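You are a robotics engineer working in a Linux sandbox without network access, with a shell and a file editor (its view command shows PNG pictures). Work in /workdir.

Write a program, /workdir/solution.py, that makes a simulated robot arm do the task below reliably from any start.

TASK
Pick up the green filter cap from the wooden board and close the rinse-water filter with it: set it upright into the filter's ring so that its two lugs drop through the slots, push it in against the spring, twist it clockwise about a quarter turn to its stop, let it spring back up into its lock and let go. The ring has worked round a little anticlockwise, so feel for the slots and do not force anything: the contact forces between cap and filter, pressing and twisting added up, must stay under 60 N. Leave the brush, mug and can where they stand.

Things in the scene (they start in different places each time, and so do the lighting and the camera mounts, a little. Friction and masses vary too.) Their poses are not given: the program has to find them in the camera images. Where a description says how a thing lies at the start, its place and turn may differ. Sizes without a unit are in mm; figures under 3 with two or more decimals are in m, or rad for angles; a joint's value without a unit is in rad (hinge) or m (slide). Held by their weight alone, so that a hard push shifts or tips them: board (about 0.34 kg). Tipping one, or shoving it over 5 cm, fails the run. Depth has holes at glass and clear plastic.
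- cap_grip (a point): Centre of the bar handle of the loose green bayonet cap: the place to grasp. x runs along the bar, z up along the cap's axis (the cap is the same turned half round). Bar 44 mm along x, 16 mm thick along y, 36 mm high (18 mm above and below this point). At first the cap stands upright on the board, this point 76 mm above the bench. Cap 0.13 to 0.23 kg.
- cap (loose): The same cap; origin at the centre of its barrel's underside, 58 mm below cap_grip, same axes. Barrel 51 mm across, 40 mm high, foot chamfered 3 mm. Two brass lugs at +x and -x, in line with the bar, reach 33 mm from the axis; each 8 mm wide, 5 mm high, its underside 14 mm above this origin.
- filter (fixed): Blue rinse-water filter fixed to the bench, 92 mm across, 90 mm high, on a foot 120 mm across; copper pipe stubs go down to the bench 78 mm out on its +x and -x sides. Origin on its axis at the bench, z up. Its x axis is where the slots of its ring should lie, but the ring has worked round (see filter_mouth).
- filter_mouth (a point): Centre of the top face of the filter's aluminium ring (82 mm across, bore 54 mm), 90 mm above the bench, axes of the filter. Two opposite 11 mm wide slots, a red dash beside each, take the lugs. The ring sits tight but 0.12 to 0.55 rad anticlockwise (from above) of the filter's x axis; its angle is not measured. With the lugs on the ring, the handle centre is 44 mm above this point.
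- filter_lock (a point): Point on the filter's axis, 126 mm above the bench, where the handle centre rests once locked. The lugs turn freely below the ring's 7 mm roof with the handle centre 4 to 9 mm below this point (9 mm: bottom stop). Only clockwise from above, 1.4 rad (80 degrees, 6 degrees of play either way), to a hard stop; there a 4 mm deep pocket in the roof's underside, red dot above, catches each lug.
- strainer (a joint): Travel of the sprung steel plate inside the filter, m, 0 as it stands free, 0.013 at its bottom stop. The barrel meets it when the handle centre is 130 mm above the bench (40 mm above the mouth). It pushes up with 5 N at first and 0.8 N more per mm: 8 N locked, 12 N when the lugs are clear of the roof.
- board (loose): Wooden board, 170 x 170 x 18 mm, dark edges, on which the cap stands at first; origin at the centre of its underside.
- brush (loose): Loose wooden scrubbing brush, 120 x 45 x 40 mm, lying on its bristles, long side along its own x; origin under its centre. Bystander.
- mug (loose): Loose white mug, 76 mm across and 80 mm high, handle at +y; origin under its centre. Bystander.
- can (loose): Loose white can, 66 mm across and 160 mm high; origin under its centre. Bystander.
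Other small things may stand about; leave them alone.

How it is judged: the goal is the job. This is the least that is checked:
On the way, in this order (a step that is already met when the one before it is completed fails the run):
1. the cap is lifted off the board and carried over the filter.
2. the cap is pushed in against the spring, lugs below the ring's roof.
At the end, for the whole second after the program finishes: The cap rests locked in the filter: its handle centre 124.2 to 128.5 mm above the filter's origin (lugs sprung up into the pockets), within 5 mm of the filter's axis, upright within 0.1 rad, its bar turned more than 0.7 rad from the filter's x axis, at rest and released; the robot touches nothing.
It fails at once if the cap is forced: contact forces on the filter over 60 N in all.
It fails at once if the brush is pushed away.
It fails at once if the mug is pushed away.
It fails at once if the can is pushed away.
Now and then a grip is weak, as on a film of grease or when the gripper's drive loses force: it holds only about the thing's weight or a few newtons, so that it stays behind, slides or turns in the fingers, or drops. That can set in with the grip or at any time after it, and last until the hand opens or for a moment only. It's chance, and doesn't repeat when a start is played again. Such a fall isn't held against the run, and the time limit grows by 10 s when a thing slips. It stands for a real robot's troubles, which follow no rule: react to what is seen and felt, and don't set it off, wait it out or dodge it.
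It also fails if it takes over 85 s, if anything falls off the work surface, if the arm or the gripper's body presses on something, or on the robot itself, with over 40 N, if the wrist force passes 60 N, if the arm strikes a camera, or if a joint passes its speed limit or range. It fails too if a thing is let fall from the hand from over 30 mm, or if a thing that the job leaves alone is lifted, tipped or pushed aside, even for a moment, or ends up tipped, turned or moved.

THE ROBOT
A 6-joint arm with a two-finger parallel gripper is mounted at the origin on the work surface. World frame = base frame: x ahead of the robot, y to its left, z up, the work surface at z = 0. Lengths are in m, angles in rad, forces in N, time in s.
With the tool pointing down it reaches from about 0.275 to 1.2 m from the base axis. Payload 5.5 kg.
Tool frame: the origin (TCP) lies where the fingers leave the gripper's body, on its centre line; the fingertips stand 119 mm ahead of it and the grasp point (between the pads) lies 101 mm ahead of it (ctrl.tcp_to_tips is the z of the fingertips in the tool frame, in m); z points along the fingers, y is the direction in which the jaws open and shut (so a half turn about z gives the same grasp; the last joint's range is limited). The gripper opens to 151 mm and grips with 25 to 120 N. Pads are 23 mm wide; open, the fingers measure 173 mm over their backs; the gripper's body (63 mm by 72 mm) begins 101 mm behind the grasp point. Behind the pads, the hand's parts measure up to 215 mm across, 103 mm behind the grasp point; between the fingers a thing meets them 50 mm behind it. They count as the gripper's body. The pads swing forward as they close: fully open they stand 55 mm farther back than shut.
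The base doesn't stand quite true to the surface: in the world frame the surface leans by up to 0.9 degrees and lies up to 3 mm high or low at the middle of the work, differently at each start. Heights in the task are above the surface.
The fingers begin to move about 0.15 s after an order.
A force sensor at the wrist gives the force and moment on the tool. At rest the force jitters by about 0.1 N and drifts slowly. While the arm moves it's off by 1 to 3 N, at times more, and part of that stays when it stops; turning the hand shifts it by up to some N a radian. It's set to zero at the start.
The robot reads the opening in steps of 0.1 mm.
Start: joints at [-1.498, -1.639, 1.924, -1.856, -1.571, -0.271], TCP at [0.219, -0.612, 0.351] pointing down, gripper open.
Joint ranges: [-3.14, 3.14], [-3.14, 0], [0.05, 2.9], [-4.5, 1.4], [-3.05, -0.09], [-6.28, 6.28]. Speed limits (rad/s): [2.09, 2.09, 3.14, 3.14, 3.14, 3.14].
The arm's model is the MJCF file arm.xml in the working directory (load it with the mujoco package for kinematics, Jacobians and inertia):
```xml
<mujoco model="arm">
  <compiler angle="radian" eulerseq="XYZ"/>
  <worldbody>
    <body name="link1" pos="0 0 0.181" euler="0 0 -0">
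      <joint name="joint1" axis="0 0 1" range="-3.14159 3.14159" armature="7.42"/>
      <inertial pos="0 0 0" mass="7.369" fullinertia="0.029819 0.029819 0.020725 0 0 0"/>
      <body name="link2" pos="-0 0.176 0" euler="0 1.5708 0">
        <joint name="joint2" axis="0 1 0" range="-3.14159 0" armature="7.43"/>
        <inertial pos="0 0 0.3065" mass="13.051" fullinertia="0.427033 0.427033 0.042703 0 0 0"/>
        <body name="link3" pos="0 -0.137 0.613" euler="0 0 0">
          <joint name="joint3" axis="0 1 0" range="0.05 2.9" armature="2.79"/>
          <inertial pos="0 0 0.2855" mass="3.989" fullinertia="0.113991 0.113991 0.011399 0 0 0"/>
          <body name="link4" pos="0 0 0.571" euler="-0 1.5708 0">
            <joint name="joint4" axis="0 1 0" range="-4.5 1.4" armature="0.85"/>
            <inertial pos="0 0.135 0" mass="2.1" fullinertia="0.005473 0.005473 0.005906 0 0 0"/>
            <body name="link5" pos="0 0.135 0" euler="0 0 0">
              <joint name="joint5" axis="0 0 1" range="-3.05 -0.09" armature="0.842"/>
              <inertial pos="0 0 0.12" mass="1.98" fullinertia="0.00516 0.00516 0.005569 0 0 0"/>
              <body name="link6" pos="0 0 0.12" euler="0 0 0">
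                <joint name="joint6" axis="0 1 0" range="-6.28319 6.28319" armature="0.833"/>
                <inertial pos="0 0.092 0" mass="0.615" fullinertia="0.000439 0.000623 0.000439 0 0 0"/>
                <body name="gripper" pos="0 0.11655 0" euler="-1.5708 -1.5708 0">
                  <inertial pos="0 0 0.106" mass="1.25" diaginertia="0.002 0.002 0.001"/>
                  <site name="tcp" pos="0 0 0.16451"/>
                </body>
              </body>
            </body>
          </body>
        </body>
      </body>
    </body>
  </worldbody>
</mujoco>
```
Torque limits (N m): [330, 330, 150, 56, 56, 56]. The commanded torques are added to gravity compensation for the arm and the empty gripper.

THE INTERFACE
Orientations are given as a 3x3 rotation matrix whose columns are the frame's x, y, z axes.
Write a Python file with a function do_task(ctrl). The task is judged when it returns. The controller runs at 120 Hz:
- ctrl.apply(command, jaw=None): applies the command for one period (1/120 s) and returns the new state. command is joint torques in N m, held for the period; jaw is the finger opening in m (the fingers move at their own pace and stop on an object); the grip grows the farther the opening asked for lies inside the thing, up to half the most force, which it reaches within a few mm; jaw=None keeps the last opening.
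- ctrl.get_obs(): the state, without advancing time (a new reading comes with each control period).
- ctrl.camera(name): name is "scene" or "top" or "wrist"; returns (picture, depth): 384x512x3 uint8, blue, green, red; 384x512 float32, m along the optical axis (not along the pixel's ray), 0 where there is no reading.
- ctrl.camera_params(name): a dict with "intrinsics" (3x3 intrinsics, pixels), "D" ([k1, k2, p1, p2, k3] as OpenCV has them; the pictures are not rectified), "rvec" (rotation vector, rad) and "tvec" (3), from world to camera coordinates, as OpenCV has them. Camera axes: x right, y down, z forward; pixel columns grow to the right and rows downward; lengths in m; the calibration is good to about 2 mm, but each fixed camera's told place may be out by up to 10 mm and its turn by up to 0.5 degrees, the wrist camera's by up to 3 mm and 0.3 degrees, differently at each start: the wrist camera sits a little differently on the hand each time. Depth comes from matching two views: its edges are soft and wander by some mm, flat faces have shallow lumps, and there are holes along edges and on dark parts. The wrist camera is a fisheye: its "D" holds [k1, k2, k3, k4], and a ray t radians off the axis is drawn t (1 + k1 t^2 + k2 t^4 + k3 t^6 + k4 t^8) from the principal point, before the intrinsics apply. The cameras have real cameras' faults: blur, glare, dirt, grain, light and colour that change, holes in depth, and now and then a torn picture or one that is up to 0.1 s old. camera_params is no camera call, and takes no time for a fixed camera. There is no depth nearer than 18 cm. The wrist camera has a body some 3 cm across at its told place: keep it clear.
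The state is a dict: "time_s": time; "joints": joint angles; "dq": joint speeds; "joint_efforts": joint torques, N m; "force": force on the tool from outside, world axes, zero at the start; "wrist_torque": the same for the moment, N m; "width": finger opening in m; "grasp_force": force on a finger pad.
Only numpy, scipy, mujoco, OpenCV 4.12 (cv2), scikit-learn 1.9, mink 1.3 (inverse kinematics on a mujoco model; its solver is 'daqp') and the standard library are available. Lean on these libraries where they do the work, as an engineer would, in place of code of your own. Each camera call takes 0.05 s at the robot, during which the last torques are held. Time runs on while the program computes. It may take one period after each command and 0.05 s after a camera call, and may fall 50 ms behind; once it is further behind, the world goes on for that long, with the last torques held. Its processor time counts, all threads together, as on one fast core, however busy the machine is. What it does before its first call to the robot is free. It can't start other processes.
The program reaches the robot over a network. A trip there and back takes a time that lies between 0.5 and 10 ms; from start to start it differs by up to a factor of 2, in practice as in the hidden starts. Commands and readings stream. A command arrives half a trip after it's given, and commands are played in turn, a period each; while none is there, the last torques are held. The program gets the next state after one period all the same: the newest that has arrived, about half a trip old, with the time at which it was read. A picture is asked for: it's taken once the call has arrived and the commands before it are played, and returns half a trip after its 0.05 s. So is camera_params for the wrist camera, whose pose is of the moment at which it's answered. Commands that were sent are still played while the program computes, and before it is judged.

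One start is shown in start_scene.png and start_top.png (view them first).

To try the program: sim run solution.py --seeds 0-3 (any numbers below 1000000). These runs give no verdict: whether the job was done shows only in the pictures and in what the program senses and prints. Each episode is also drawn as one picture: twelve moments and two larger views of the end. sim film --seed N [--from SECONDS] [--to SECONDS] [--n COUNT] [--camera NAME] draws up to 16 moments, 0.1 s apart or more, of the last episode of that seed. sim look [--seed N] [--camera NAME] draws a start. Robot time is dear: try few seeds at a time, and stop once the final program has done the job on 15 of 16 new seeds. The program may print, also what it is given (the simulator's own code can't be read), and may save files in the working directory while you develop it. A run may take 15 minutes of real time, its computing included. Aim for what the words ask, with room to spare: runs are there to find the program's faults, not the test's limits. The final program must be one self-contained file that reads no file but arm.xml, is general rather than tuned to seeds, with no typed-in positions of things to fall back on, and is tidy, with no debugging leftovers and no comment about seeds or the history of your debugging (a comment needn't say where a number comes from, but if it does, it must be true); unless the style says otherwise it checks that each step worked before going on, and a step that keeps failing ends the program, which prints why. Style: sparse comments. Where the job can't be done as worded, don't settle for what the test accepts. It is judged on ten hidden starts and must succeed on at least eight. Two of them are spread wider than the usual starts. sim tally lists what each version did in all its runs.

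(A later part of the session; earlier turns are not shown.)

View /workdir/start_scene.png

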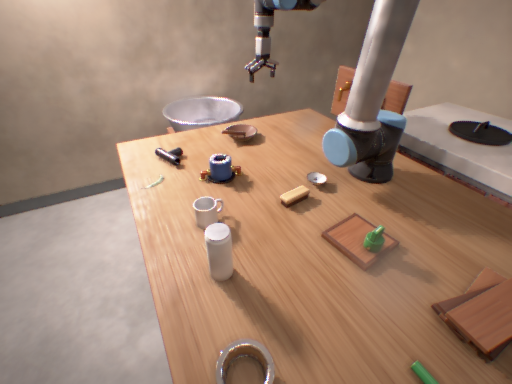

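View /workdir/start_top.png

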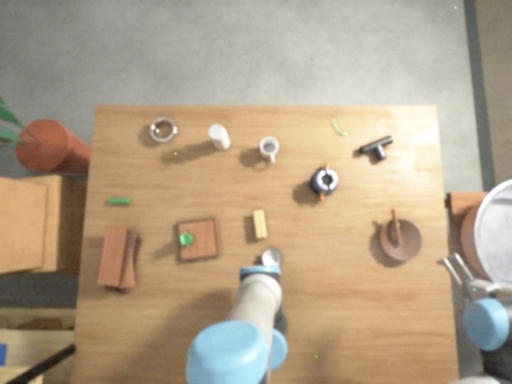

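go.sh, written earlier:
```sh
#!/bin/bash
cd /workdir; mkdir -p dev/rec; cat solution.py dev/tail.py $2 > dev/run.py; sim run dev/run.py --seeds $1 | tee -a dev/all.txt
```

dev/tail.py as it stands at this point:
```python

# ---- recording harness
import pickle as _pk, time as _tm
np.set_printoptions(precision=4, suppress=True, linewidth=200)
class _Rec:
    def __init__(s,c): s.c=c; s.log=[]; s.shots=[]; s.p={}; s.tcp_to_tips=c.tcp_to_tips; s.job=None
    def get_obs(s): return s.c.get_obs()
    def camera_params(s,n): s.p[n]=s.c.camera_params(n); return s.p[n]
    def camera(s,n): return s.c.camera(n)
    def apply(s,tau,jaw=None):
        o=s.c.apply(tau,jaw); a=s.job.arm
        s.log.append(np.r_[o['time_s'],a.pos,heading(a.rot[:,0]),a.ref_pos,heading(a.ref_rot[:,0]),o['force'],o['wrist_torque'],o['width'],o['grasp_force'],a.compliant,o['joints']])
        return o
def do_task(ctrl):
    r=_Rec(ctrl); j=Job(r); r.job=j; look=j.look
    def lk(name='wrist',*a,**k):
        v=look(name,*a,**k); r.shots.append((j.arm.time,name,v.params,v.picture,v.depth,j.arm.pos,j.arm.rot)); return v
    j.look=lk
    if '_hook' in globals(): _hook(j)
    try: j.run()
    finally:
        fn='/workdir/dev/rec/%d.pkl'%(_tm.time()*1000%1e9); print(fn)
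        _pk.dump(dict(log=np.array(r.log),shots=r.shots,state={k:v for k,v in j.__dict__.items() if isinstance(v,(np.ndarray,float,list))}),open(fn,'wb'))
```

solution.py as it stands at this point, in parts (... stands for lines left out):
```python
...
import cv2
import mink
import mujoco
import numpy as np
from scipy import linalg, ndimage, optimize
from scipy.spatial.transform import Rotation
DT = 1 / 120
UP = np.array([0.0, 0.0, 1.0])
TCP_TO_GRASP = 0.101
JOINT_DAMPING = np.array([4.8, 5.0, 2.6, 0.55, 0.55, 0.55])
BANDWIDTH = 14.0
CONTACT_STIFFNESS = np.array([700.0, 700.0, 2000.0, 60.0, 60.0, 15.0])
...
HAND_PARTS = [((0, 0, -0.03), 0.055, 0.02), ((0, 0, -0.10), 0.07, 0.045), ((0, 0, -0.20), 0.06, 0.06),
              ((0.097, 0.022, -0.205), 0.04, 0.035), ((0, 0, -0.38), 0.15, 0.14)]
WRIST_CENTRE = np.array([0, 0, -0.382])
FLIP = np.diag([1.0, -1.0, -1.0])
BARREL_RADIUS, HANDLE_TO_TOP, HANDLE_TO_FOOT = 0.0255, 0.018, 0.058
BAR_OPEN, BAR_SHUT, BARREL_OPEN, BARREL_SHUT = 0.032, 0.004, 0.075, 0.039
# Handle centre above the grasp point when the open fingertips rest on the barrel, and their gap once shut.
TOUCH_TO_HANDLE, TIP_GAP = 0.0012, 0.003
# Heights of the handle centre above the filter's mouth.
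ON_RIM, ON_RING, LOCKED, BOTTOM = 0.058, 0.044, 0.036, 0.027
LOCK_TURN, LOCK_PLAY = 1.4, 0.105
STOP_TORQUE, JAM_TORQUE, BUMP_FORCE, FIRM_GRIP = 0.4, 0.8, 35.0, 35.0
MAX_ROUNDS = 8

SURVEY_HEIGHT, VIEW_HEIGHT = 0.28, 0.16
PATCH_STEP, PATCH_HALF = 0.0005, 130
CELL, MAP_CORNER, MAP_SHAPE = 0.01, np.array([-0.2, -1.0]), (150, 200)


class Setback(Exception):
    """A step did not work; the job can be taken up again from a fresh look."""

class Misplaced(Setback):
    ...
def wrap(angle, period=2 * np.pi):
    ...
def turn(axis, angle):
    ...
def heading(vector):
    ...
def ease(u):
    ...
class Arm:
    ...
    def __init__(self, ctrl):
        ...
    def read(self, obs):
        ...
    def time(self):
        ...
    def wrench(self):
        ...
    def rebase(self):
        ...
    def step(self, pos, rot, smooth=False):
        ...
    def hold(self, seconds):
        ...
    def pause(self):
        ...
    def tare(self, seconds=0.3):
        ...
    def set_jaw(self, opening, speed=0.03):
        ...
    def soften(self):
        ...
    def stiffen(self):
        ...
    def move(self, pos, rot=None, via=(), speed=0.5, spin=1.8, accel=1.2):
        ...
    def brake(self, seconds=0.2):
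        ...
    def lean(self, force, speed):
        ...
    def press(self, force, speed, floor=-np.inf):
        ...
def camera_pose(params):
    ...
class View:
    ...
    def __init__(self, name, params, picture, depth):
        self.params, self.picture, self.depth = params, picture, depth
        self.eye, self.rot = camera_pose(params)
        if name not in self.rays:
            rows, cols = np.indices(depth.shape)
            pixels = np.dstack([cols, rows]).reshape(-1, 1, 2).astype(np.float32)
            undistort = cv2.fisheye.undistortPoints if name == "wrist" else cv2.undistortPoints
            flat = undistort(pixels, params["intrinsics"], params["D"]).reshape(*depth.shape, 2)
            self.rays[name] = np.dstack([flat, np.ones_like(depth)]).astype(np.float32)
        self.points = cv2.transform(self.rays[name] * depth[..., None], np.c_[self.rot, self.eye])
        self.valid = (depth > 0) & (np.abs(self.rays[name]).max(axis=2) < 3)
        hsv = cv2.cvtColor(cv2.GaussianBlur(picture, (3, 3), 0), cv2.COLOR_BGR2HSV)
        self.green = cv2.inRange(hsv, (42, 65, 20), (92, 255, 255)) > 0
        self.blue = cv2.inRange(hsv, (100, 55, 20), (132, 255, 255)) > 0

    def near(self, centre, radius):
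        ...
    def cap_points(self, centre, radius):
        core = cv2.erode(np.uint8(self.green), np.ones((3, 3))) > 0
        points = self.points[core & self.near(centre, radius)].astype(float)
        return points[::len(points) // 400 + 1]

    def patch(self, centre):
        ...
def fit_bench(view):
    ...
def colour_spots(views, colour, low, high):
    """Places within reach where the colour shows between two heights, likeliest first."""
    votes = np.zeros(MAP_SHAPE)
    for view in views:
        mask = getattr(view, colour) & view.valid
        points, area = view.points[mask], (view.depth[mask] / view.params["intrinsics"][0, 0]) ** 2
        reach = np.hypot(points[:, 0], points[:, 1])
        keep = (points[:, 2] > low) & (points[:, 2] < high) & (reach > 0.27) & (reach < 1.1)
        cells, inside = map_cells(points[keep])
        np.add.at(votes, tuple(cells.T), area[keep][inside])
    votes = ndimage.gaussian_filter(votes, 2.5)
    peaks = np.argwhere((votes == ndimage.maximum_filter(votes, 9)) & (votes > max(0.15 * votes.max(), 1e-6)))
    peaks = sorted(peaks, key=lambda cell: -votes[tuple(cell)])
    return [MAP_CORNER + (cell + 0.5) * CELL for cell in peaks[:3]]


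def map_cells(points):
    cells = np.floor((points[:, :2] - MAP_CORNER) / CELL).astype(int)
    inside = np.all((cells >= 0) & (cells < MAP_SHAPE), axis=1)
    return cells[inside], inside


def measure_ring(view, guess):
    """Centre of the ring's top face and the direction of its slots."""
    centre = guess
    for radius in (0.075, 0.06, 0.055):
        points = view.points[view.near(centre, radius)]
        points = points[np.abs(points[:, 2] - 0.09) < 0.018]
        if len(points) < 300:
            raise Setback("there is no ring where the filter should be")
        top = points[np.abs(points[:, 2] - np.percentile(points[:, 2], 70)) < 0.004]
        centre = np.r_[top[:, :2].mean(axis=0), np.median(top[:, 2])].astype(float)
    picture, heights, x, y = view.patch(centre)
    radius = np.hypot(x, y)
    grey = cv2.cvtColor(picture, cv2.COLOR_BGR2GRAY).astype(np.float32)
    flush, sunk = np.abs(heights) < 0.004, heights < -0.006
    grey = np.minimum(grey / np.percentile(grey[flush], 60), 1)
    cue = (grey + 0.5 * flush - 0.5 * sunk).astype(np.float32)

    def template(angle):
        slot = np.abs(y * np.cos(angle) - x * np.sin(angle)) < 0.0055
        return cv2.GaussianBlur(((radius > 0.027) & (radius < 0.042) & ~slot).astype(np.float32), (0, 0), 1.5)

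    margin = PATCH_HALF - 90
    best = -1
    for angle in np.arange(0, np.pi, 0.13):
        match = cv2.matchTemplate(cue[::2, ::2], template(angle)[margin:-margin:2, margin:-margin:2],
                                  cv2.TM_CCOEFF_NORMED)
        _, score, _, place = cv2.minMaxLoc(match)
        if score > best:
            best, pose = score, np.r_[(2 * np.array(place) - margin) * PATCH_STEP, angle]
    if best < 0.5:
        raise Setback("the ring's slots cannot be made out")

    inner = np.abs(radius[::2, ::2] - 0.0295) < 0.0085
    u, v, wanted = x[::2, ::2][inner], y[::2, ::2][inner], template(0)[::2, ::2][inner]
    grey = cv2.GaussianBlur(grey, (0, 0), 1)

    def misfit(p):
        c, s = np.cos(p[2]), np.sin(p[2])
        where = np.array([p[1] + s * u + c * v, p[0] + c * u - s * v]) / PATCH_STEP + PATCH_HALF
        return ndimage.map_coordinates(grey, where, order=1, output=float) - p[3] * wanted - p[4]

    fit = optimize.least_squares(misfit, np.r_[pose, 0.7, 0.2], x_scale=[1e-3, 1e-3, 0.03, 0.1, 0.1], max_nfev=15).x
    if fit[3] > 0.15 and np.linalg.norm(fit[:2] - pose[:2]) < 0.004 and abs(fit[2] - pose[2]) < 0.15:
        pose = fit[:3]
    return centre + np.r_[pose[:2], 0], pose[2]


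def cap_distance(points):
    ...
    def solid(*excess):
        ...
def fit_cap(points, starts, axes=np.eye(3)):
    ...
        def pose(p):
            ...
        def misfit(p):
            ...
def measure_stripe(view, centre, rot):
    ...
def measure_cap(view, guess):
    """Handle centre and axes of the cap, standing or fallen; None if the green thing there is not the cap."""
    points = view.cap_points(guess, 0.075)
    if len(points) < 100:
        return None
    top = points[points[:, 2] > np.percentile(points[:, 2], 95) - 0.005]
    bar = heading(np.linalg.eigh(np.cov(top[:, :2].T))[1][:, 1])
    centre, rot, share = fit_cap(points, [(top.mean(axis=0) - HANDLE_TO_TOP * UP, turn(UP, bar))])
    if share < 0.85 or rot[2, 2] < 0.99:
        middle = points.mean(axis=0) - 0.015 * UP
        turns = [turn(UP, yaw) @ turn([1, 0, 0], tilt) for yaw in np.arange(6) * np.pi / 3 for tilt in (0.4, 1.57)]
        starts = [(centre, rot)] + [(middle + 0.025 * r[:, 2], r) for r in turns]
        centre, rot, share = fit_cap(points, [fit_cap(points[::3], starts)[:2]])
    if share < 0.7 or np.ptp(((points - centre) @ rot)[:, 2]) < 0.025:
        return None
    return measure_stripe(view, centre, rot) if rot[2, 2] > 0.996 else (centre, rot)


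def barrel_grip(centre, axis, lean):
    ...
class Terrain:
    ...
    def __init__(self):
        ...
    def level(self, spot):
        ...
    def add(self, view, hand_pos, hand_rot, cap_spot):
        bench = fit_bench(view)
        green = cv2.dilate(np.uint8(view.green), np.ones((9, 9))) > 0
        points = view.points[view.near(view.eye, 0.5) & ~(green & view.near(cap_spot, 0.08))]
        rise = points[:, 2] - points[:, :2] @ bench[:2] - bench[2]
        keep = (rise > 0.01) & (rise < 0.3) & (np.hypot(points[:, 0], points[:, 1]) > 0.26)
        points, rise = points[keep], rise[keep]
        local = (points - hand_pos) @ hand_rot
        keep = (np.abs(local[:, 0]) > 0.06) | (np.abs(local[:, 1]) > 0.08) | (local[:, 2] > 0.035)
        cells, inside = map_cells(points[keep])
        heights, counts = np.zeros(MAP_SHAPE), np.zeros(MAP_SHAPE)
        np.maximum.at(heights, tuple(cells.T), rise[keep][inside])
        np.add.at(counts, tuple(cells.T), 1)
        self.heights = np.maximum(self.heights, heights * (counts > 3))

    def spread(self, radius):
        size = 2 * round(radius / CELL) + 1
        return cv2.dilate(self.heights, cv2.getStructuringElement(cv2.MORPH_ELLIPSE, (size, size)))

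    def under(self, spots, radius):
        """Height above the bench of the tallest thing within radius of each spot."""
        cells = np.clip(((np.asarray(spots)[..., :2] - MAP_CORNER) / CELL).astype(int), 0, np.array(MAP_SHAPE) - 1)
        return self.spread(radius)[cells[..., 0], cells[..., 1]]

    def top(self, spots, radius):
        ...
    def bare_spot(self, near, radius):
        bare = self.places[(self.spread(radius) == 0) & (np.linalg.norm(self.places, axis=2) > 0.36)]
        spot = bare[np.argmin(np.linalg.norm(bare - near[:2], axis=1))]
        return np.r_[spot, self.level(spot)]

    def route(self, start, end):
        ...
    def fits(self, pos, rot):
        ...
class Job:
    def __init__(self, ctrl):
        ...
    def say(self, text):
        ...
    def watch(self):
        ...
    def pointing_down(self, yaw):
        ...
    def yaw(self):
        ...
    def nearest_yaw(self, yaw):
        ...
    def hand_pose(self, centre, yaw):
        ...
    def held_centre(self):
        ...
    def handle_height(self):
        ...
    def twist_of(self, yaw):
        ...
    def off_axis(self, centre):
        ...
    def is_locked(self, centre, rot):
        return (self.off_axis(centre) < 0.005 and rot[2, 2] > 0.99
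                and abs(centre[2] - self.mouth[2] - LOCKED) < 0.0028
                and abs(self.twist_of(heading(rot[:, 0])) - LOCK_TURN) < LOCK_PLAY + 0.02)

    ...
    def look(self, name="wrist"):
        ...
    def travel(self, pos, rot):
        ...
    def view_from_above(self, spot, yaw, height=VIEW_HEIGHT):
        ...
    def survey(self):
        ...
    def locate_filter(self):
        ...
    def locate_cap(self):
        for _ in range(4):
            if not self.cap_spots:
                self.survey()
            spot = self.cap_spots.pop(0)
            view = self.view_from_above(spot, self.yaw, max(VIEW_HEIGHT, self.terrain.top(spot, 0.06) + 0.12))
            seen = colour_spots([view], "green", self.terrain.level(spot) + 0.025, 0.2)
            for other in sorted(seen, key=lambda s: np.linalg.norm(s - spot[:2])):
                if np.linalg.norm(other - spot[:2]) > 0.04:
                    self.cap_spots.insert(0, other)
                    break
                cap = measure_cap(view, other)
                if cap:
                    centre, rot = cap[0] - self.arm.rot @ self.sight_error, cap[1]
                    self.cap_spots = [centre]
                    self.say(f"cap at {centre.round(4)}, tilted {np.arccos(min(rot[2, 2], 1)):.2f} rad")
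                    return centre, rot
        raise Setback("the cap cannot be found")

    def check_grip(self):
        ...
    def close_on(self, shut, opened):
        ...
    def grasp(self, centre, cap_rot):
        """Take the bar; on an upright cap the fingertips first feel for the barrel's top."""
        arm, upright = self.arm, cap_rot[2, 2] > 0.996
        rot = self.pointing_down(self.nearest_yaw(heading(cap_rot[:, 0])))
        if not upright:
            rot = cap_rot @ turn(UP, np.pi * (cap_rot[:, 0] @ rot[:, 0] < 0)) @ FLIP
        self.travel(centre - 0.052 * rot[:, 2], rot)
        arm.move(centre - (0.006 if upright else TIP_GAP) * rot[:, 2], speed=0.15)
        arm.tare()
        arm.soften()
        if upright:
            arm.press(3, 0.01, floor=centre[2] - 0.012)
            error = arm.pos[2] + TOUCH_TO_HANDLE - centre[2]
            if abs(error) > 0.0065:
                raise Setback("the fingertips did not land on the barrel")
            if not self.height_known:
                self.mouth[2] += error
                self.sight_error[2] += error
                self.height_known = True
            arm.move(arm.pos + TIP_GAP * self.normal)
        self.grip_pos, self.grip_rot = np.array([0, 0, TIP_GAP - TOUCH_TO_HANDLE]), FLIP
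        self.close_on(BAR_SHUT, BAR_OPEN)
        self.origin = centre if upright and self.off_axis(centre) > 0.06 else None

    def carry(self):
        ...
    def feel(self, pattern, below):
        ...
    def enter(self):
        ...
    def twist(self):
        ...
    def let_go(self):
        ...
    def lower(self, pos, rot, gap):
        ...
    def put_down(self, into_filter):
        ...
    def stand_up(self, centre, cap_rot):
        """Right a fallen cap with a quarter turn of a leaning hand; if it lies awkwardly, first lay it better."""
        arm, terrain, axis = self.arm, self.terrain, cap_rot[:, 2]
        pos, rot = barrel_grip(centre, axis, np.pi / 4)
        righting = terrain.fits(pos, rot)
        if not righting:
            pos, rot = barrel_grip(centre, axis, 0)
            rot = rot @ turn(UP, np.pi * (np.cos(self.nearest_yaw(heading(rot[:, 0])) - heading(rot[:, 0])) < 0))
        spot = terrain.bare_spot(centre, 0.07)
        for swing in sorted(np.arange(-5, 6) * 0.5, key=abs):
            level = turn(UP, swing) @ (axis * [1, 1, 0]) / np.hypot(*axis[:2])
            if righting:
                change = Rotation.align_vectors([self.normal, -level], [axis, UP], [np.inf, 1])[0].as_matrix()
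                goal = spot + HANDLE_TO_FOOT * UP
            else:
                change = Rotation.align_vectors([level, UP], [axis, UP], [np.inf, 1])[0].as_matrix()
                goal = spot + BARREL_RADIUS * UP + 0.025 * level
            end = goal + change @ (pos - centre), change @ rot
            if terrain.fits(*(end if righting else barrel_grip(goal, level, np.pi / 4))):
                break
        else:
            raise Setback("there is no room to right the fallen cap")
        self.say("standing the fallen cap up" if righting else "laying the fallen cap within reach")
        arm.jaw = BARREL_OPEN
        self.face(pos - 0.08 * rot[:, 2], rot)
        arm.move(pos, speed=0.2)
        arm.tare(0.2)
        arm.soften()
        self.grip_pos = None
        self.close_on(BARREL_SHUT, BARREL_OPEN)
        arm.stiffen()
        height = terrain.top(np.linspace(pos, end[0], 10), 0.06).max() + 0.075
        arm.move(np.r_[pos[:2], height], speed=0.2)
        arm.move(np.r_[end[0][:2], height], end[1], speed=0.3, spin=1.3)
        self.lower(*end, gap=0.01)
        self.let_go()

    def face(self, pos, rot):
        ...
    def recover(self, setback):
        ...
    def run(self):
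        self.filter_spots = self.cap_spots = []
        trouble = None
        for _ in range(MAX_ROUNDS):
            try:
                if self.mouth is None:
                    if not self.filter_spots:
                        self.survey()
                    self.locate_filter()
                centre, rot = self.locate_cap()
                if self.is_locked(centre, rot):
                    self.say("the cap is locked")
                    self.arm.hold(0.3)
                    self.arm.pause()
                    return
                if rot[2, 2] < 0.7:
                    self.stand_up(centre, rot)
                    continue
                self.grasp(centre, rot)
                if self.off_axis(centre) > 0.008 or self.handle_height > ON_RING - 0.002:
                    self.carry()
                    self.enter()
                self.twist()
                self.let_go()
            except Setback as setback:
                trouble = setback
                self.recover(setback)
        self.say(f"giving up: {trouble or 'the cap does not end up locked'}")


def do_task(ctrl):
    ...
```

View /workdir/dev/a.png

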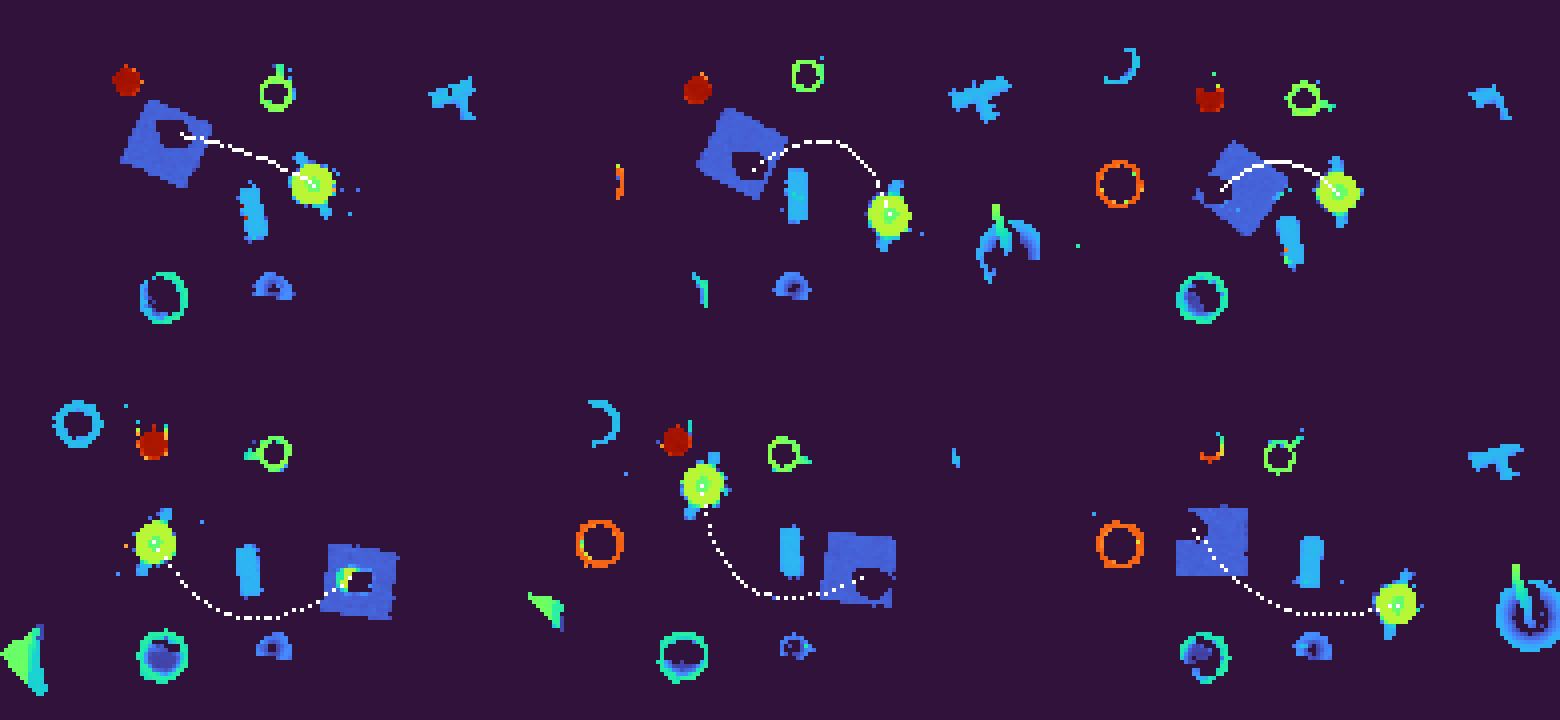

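```bash
cd /workdir; python - <<'E'
s=open('solution.py').read()
def rep(a,b):
    global s
    assert a in s,a
    s=s.replace(a,b)
rep('''        self.green = cv2.inRange(hsv, (42, 65, 20), (92, 255, 255)) > 0
        self.blue = cv2.inRange(hsv, (100, 55, 20), (132, 255, 255)) > 0
''','''        self.saturation = {name: hsv[..., 1] & cv2.inRange(hsv, (low, 0, 20), (high, 255, 255))
                           for name, (low, high) in HUES.items()}
''')
rep("SURVEY_HEIGHT, VIEW_HEIGHT = 0.28, 0.16\n",'''HUES = {"green": (42, 92), "blue": (100, 134)}
SURVEY_HEIGHT, VIEW_HEIGHT = 0.28, 0.16
''')
rep('''        core = cv2.erode(np.uint8(self.green), np.ones((3, 3))) > 0
        points = self.points[core & self.near(centre, radius)].astype(float)
''','''        """Green points near a place; paler ones count when glare or dirt leaves too few."""
        saturation, near = cv2.erode(self.saturation["green"], np.ones((3, 3))), self.near(centre, radius)
        for least in (60, 40, 22):
            points = self.points[near & (saturation > least)].astype(float)
            if len(points) > 280:
                break
''')
rep('''        mask = getattr(view, colour) & view.valid
        points, area = view.points[mask], (view.depth[mask] / view.params["intrinsics"][0, 0]) ** 2
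''','''        mask = (view.saturation[colour] > 45) & view.valid
        points, area = view.points[mask], (view.depth[mask] / view.params["intrinsics"][0, 0]) ** 2
        area *= np.minimum((view.saturation[colour][mask] - 45) / 45, 1)
''')
rep('''        green = cv2.dilate(np.uint8(view.green), np.ones((9, 9))) > 0
        points = view.points[view.near(view.eye, 0.5) & ~(green & view.near(cap_spot, 0.08))]
        rise = points[:, 2] - points[:, :2] @ bench[:2] - bench[2]
        keep = (rise > 0.01) & (rise < 0.3) & (np.hypot(points[:, 0], points[:, 1]) > 0.26)
        points, rise = points[keep], rise[keep]
        local = (points - hand_pos) @ hand_rot
        keep = (np.abs(local[:, 0]) > 0.06) | (np.abs(local[:, 1]) > 0.08) | (local[:, 2] > 0.035)
''','''        local = cv2.transform(view.points, np.c_[hand_rot.T, -hand_pos @ hand_rot])
        hand = cv2.inRange(local, (-0.04, -0.07, -0.1), (0.04, 0.07, 0.025))
        points = view.points[view.near(view.eye, 0.5) & (cv2.dilate(hand, np.ones((13, 13))) == 0)]
        rise = points[:, 2] - points[:, :2] @ bench[:2] - bench[2]
        cap = (np.linalg.norm(points[:, :2] - cap_spot[:2], axis=1) < 0.06) & (rise > 0.024) & (rise < 0.11)
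        keep = (rise > 0.01) & (rise < 0.3) & (np.hypot(points[:, 0], points[:, 1]) > 0.26) & ~cap
''')
rep('''        bare = self.places[(self.spread(radius) == 0) & (np.linalg.norm(self.places, axis=2) > 0.36)]
''','''        taken = cv2.dilate(np.uint8(ndimage.binary_fill_holes(self.heights > 0)), disc(radius))
        bare = self.places[(taken == 0) & (np.linalg.norm(self.places, axis=2) > 0.36)]
''')
rep('''    def spread(self, radius):
        size = 2 * round(radius / CELL) + 1
        return cv2.dilate(self.heights, cv2.getStructuringElement(cv2.MORPH_ELLIPSE, (size, size)))

''','')
rep("self.spread(radius)[","cv2.dilate(self.heights, disc(radius))[")
rep("def measure_ring(",'''def disc(radius):
    size = 2 * round(radius / CELL) + 1
    return cv2.getStructuringElement(cv2.MORPH_ELLIPSE, (size, size))


def measure_ring(''')
rep('''    if best < 0.5:
''','''    face = np.abs(np.hypot(x - pose[0], y - pose[1]) - 0.035) < 0.006
    if best < 0.5 or np.mean(flush[face]) < 0.5:
''')
rep("rot[2, 2] > 0.996 else","rot[2, 2] > UPRIGHT else")
rep("cap_rot[2, 2] > 0.996","cap_rot[2, 2] > UPRIGHT")
rep("rot[2, 2] < 0.99:","rot[2, 2] < UPRIGHT:")
rep("rot[2, 2] > 0.99\n","rot[2, 2] > UPRIGHT\n")
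rep("MAX_ROUNDS = 8","# Cosines of the cap's tilt.\nUPRIGHT, FALLEN = 0.99, 0.7\nMAX_ROUNDS = 8")
rep("if rot[2, 2] < 0.7:","if rot[2, 2] < FALLEN:")
rep('''        pos, rot = barrel_grip(centre, axis, np.pi / 4)
        righting''','''        if axis[2] < -FALLEN:
            raise Setback("the cap lies upside down")
        pos, rot = barrel_grip(centre, axis, np.pi / 4)
        righting''')
rep('''            for other in sorted(seen, key=lambda s: np.linalg.norm(s - spot[:2])):
                if np.linalg.norm(other - spot[:2]) > 0.04:
                    self.cap_spots.insert(0, other)
                    break
                cap = measure_cap(view, other)
                if cap:
                    centre, rot = cap[0] - self.arm.rot @ self.sight_error, cap[1]
                    self.cap_spots = [centre]
                    self.say(f"cap at {centre.round(4)}, tilted {np.arccos(min(rot[2, 2], 1)):.2f} rad")
                    return centre, rot
''','''            for place in seen + [spot]:
                cap = measure_cap(view, place)
                if cap:
                    centre, rot = cap[0] - self.arm.rot @ self.sight_error, cap[1]
                    self.cap_spots = [centre]
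                    if np.linalg.norm(centre[:2] - spot[:2]) > 0.045:
                        break
                    self.say(f"cap at {centre.round(4)}, tilted {np.arccos(min(rot[2, 2], 1)):.2f} rad")
                    return centre, rot
            else:
                self.cap_spots += [s for s in seen[:1] if np.linalg.norm(s - spot[:2]) > 0.08]
''')
open('solution.py','w').write(s)
t=open('dev/tail.py').read()
t=t.replace("    if '_hook'","""    mc=measure_stripe
    def ms(v,c,R):
        o=mc(v,c,R); print('   [fit tilt %.3f, stripe shift'%np.arccos(R[2,2]),(o[0]-c)[:2],'%.3f]'%wrap(heading(o[1][:,0])-heading(R[:,0]),np.pi)); return o
    globals()['measure_stripe']=ms
    if '_hook'""").replace("finally:\n","finally:\n        if j.mouth is not None and j.cap_spots and len(j.cap_spots[0])==3: print('   [cap-mouth',j.cap_spots[0]-j.mouth,']')\n")
open('dev/tail.py','w').write(t)
E
python - <<'E'
import sys,pickle,glob;sys.path.insert(0,'/workdir')
from solution import *
np.set_printoptions(precision=3,suppress=True)
for f in sorted(glob.glob('/workdir/dev/rec/*.pkl')):
    o=pickle.load(open(f,'rb'))
    if len(o['shots'])<10: continue
    S=o['shots'];V=[View(*s[1:5]) for s in S[:5]]
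    print(S[7][5][:2],colour_spots(V[:2],'green',.03,.16),colour_spots(V[:3],'green',.03,.16),'\n   ',o['state']['mouth'][:2],colour_spots(V[:2],'blue',.02,.11),colour_spots(V[:3],'blue',.02,.11),measure_ring(V[3],colour_spots(V[:3],'blue',.02,.11)[0]))
E
dev/go.sh 8-11
```

```text
[0.661 0.199] [array([0.665, 0.215])] [array([0.655, 0.205])] 
    [ 0.538 -0.134] [array([ 0.555, -0.095])] [array([ 0.545, -0.095])] (array([ 0.536, -0.135,  0.089]), np.float64(0.9079789617404345))
[0.579 0.062] [array([0.585, 0.065])] [array([0.585, 0.065])] 
    [ 0.461 -0.276] [array([ 0.485, -0.245])] [array([ 0.485, -0.245])] (array([ 0.463, -0.274,  0.084]), np.float64(0.3198331547286091))
[0.524 0.196] [array([0.525, 0.205])] [array([0.525, 0.195])] 
    [ 0.519 -0.097] [array([ 0.535, -0.055])] [array([ 0.525, -0.055])] (array([ 0.519, -0.097,  0.086]), np.float64(0.45983684619143983))
[ 0.456 -0.22 ] [array([ 0.455, -0.205]), array([0.525, 0.655])] [array([ 0.455, -0.205]), array([0.525, 0.655])] 
    [0.544 0.263] [array([0.565, 0.305])] [array([0.535, 0.225]), array([0.565, 0.295])] (array([0.542, 0.265, 0.093]), np.float64(0.006849993067824255))
[ 0.454 -0.207] [array([ 0.455, -0.195]), array([0.515, 0.635])] [array([ 0.455, -0.195])] 
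    [0.687 0.194] [array([0.705, 0.235]), array([0.645, 0.165])] [array([0.655, 0.165])] (array([0.687, 0.194, 0.088]), np.float64(0.04953805669060484))
[0.58  0.265] [array([0.575, 0.275]), array([0.515, 0.625])] [array([0.575, 0.265])] 
    [ 0.389 -0.244] [array([ 0.395, -0.205])] [array([ 0.395, -0.205])] (array([ 0.388, -0.244,  0.088]), np.float64(0.037431048880381894))
[ 0.563 -0.219] [array([ 0.575, -0.205]), array([0.525, 0.625])] [array([ 0.565, -0.205])] 
    [0.525 0.193] [array([0.565, 0.225])] [array([0.565, 0.225])] (array([0.524, 0.193, 0.095]), np.float64(0.4143079036776543))
seed 8: ran (38.79 s)
  peaks (forces smoothed over 0.04 s; joint_speed as a share of its limit): {'wrist_N': 18.84, 'joint_speed': 0.85}
  printed:
      8.7 s  filter at [0.4129 0.1966 0.0902], slots at 0.50 rad
       [fit tilt 0.013, stripe shift [-0.0031 -0.0005] 0.094]
     10.9 s  cap at [ 0.5156 -0.2578  0.0768], tilted 0.00 rad
     16.3 s  weak grip (7 N), gripping again
     34.3 s  stop felt at 1.51 rad, the cap rose 9.1 mm
       [fit tilt 0.017, stripe shift [ 0.0014 -0.0018] -0.038]
     37.0 s  cap at [0.4135 0.1962 0.125 ], tilted 0.00 rad
     37.0 s  the cap is locked
       [cap-mouth [ 0.0006 -0.0005  0.036 ] ]
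    /workdir/dev/rec/222251520.pkl
seed 9: ran (33.86 s, 0.05 s of it while the program computed)
  peaks (forces smoothed over 0.04 s; joint_speed as a share of its limit): {'wrist_N': 17.76, 'joint_speed': 0.72}
  printed:
      9.2 s  filter at [ 0.5513 -0.0953  0.0913], slots at 0.75 rad
       [fit tilt 0.008, stripe shift [0.0029 0.0011] 0.000]
     10.7 s  cap at [0.4982 0.1639 0.077 ], tilted 0.00 rad
     29.4 s  stop felt at 1.51 rad, the cap rose 9.1 mm
       [fit tilt 0.013, stripe shift [-0.0016  0.0004] -0.023]
     32.1 s  cap at [ 0.5523 -0.0954  0.1251], tilted 0.00 rad
     32.1 s  the cap is locked
       [cap-mouth [ 0.001  -0.0001  0.0365] ]
    /workdir/dev/rec/222242683.pkl
seed 10: ran (36.5 s, 0.1 s of it while the program computed)
  peaks (forces smoothed over 0.04 s; joint_speed as a share of its limit): {'wrist_N': 18.08, 'joint_speed': 0.76}
  printed:
      9.1 s  filter at [0.6743 0.1978 0.0889], slots at 0.10 rad
       [fit tilt 0.038, stripe shift [0.0005 0.0005] -0.133]
     11.4 s  cap at [ 0.5972 -0.3003  0.0733], tilted 0.00 rad
     31.5 s  stop felt at 1.52 rad, the cap rose 9.1 mm
       [fit tilt 0.012, stripe shift [0.0003 0.0028] 0.006]
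     34.7 s  cap at [0.6747 0.1968 0.1266], tilted 0.00 rad
     34.7 s  the cap is locked
       [cap-mouth [ 0.0004 -0.001   0.0363] ]
    /workdir/dev/rec/222246916.pkl
seed 11: ran (35.39 s, 0.06 s of it while the program computed)
  peaks (forces smoothed over 0.04 s; joint_speed as a share of its limit): {'wrist_N': 18.38, 'joint_speed': 0.86}
  printed:
      8.8 s  filter at [0.385  0.2898 0.0827], slots at 2.91 rad
       [fit tilt 0.027, stripe shift [-0.0008  0.0006] -0.021]
     11.1 s  cap at [ 0.3937 -0.2056  0.0715], tilted 0.00 rad
     30.9 s  stop felt at 1.51 rad, the cap rose 9.1 mm
       [fit tilt 0.012, stripe shift [ 0.0004 -0.0028] -0.014]
     33.6 s  cap at [0.3846 0.2898 0.12  ], tilted 0.00 rad
     33.6 s  the cap is locked
       [cap-mouth [-0.0004 -0.      0.0363] ]
    /workdir/dev/rec/222240424.pkl
seed 8 drawn, picture: /workdir/pics/film_18_8.png
seed 9 drawn, picture: /workdir/pics/film_18_9.png
seed 10 drawn, picture: /workdir/pics/film_18_10.png
seed 11 drawn, picture: /workdir/pics/film_18_11.png
4 run
```

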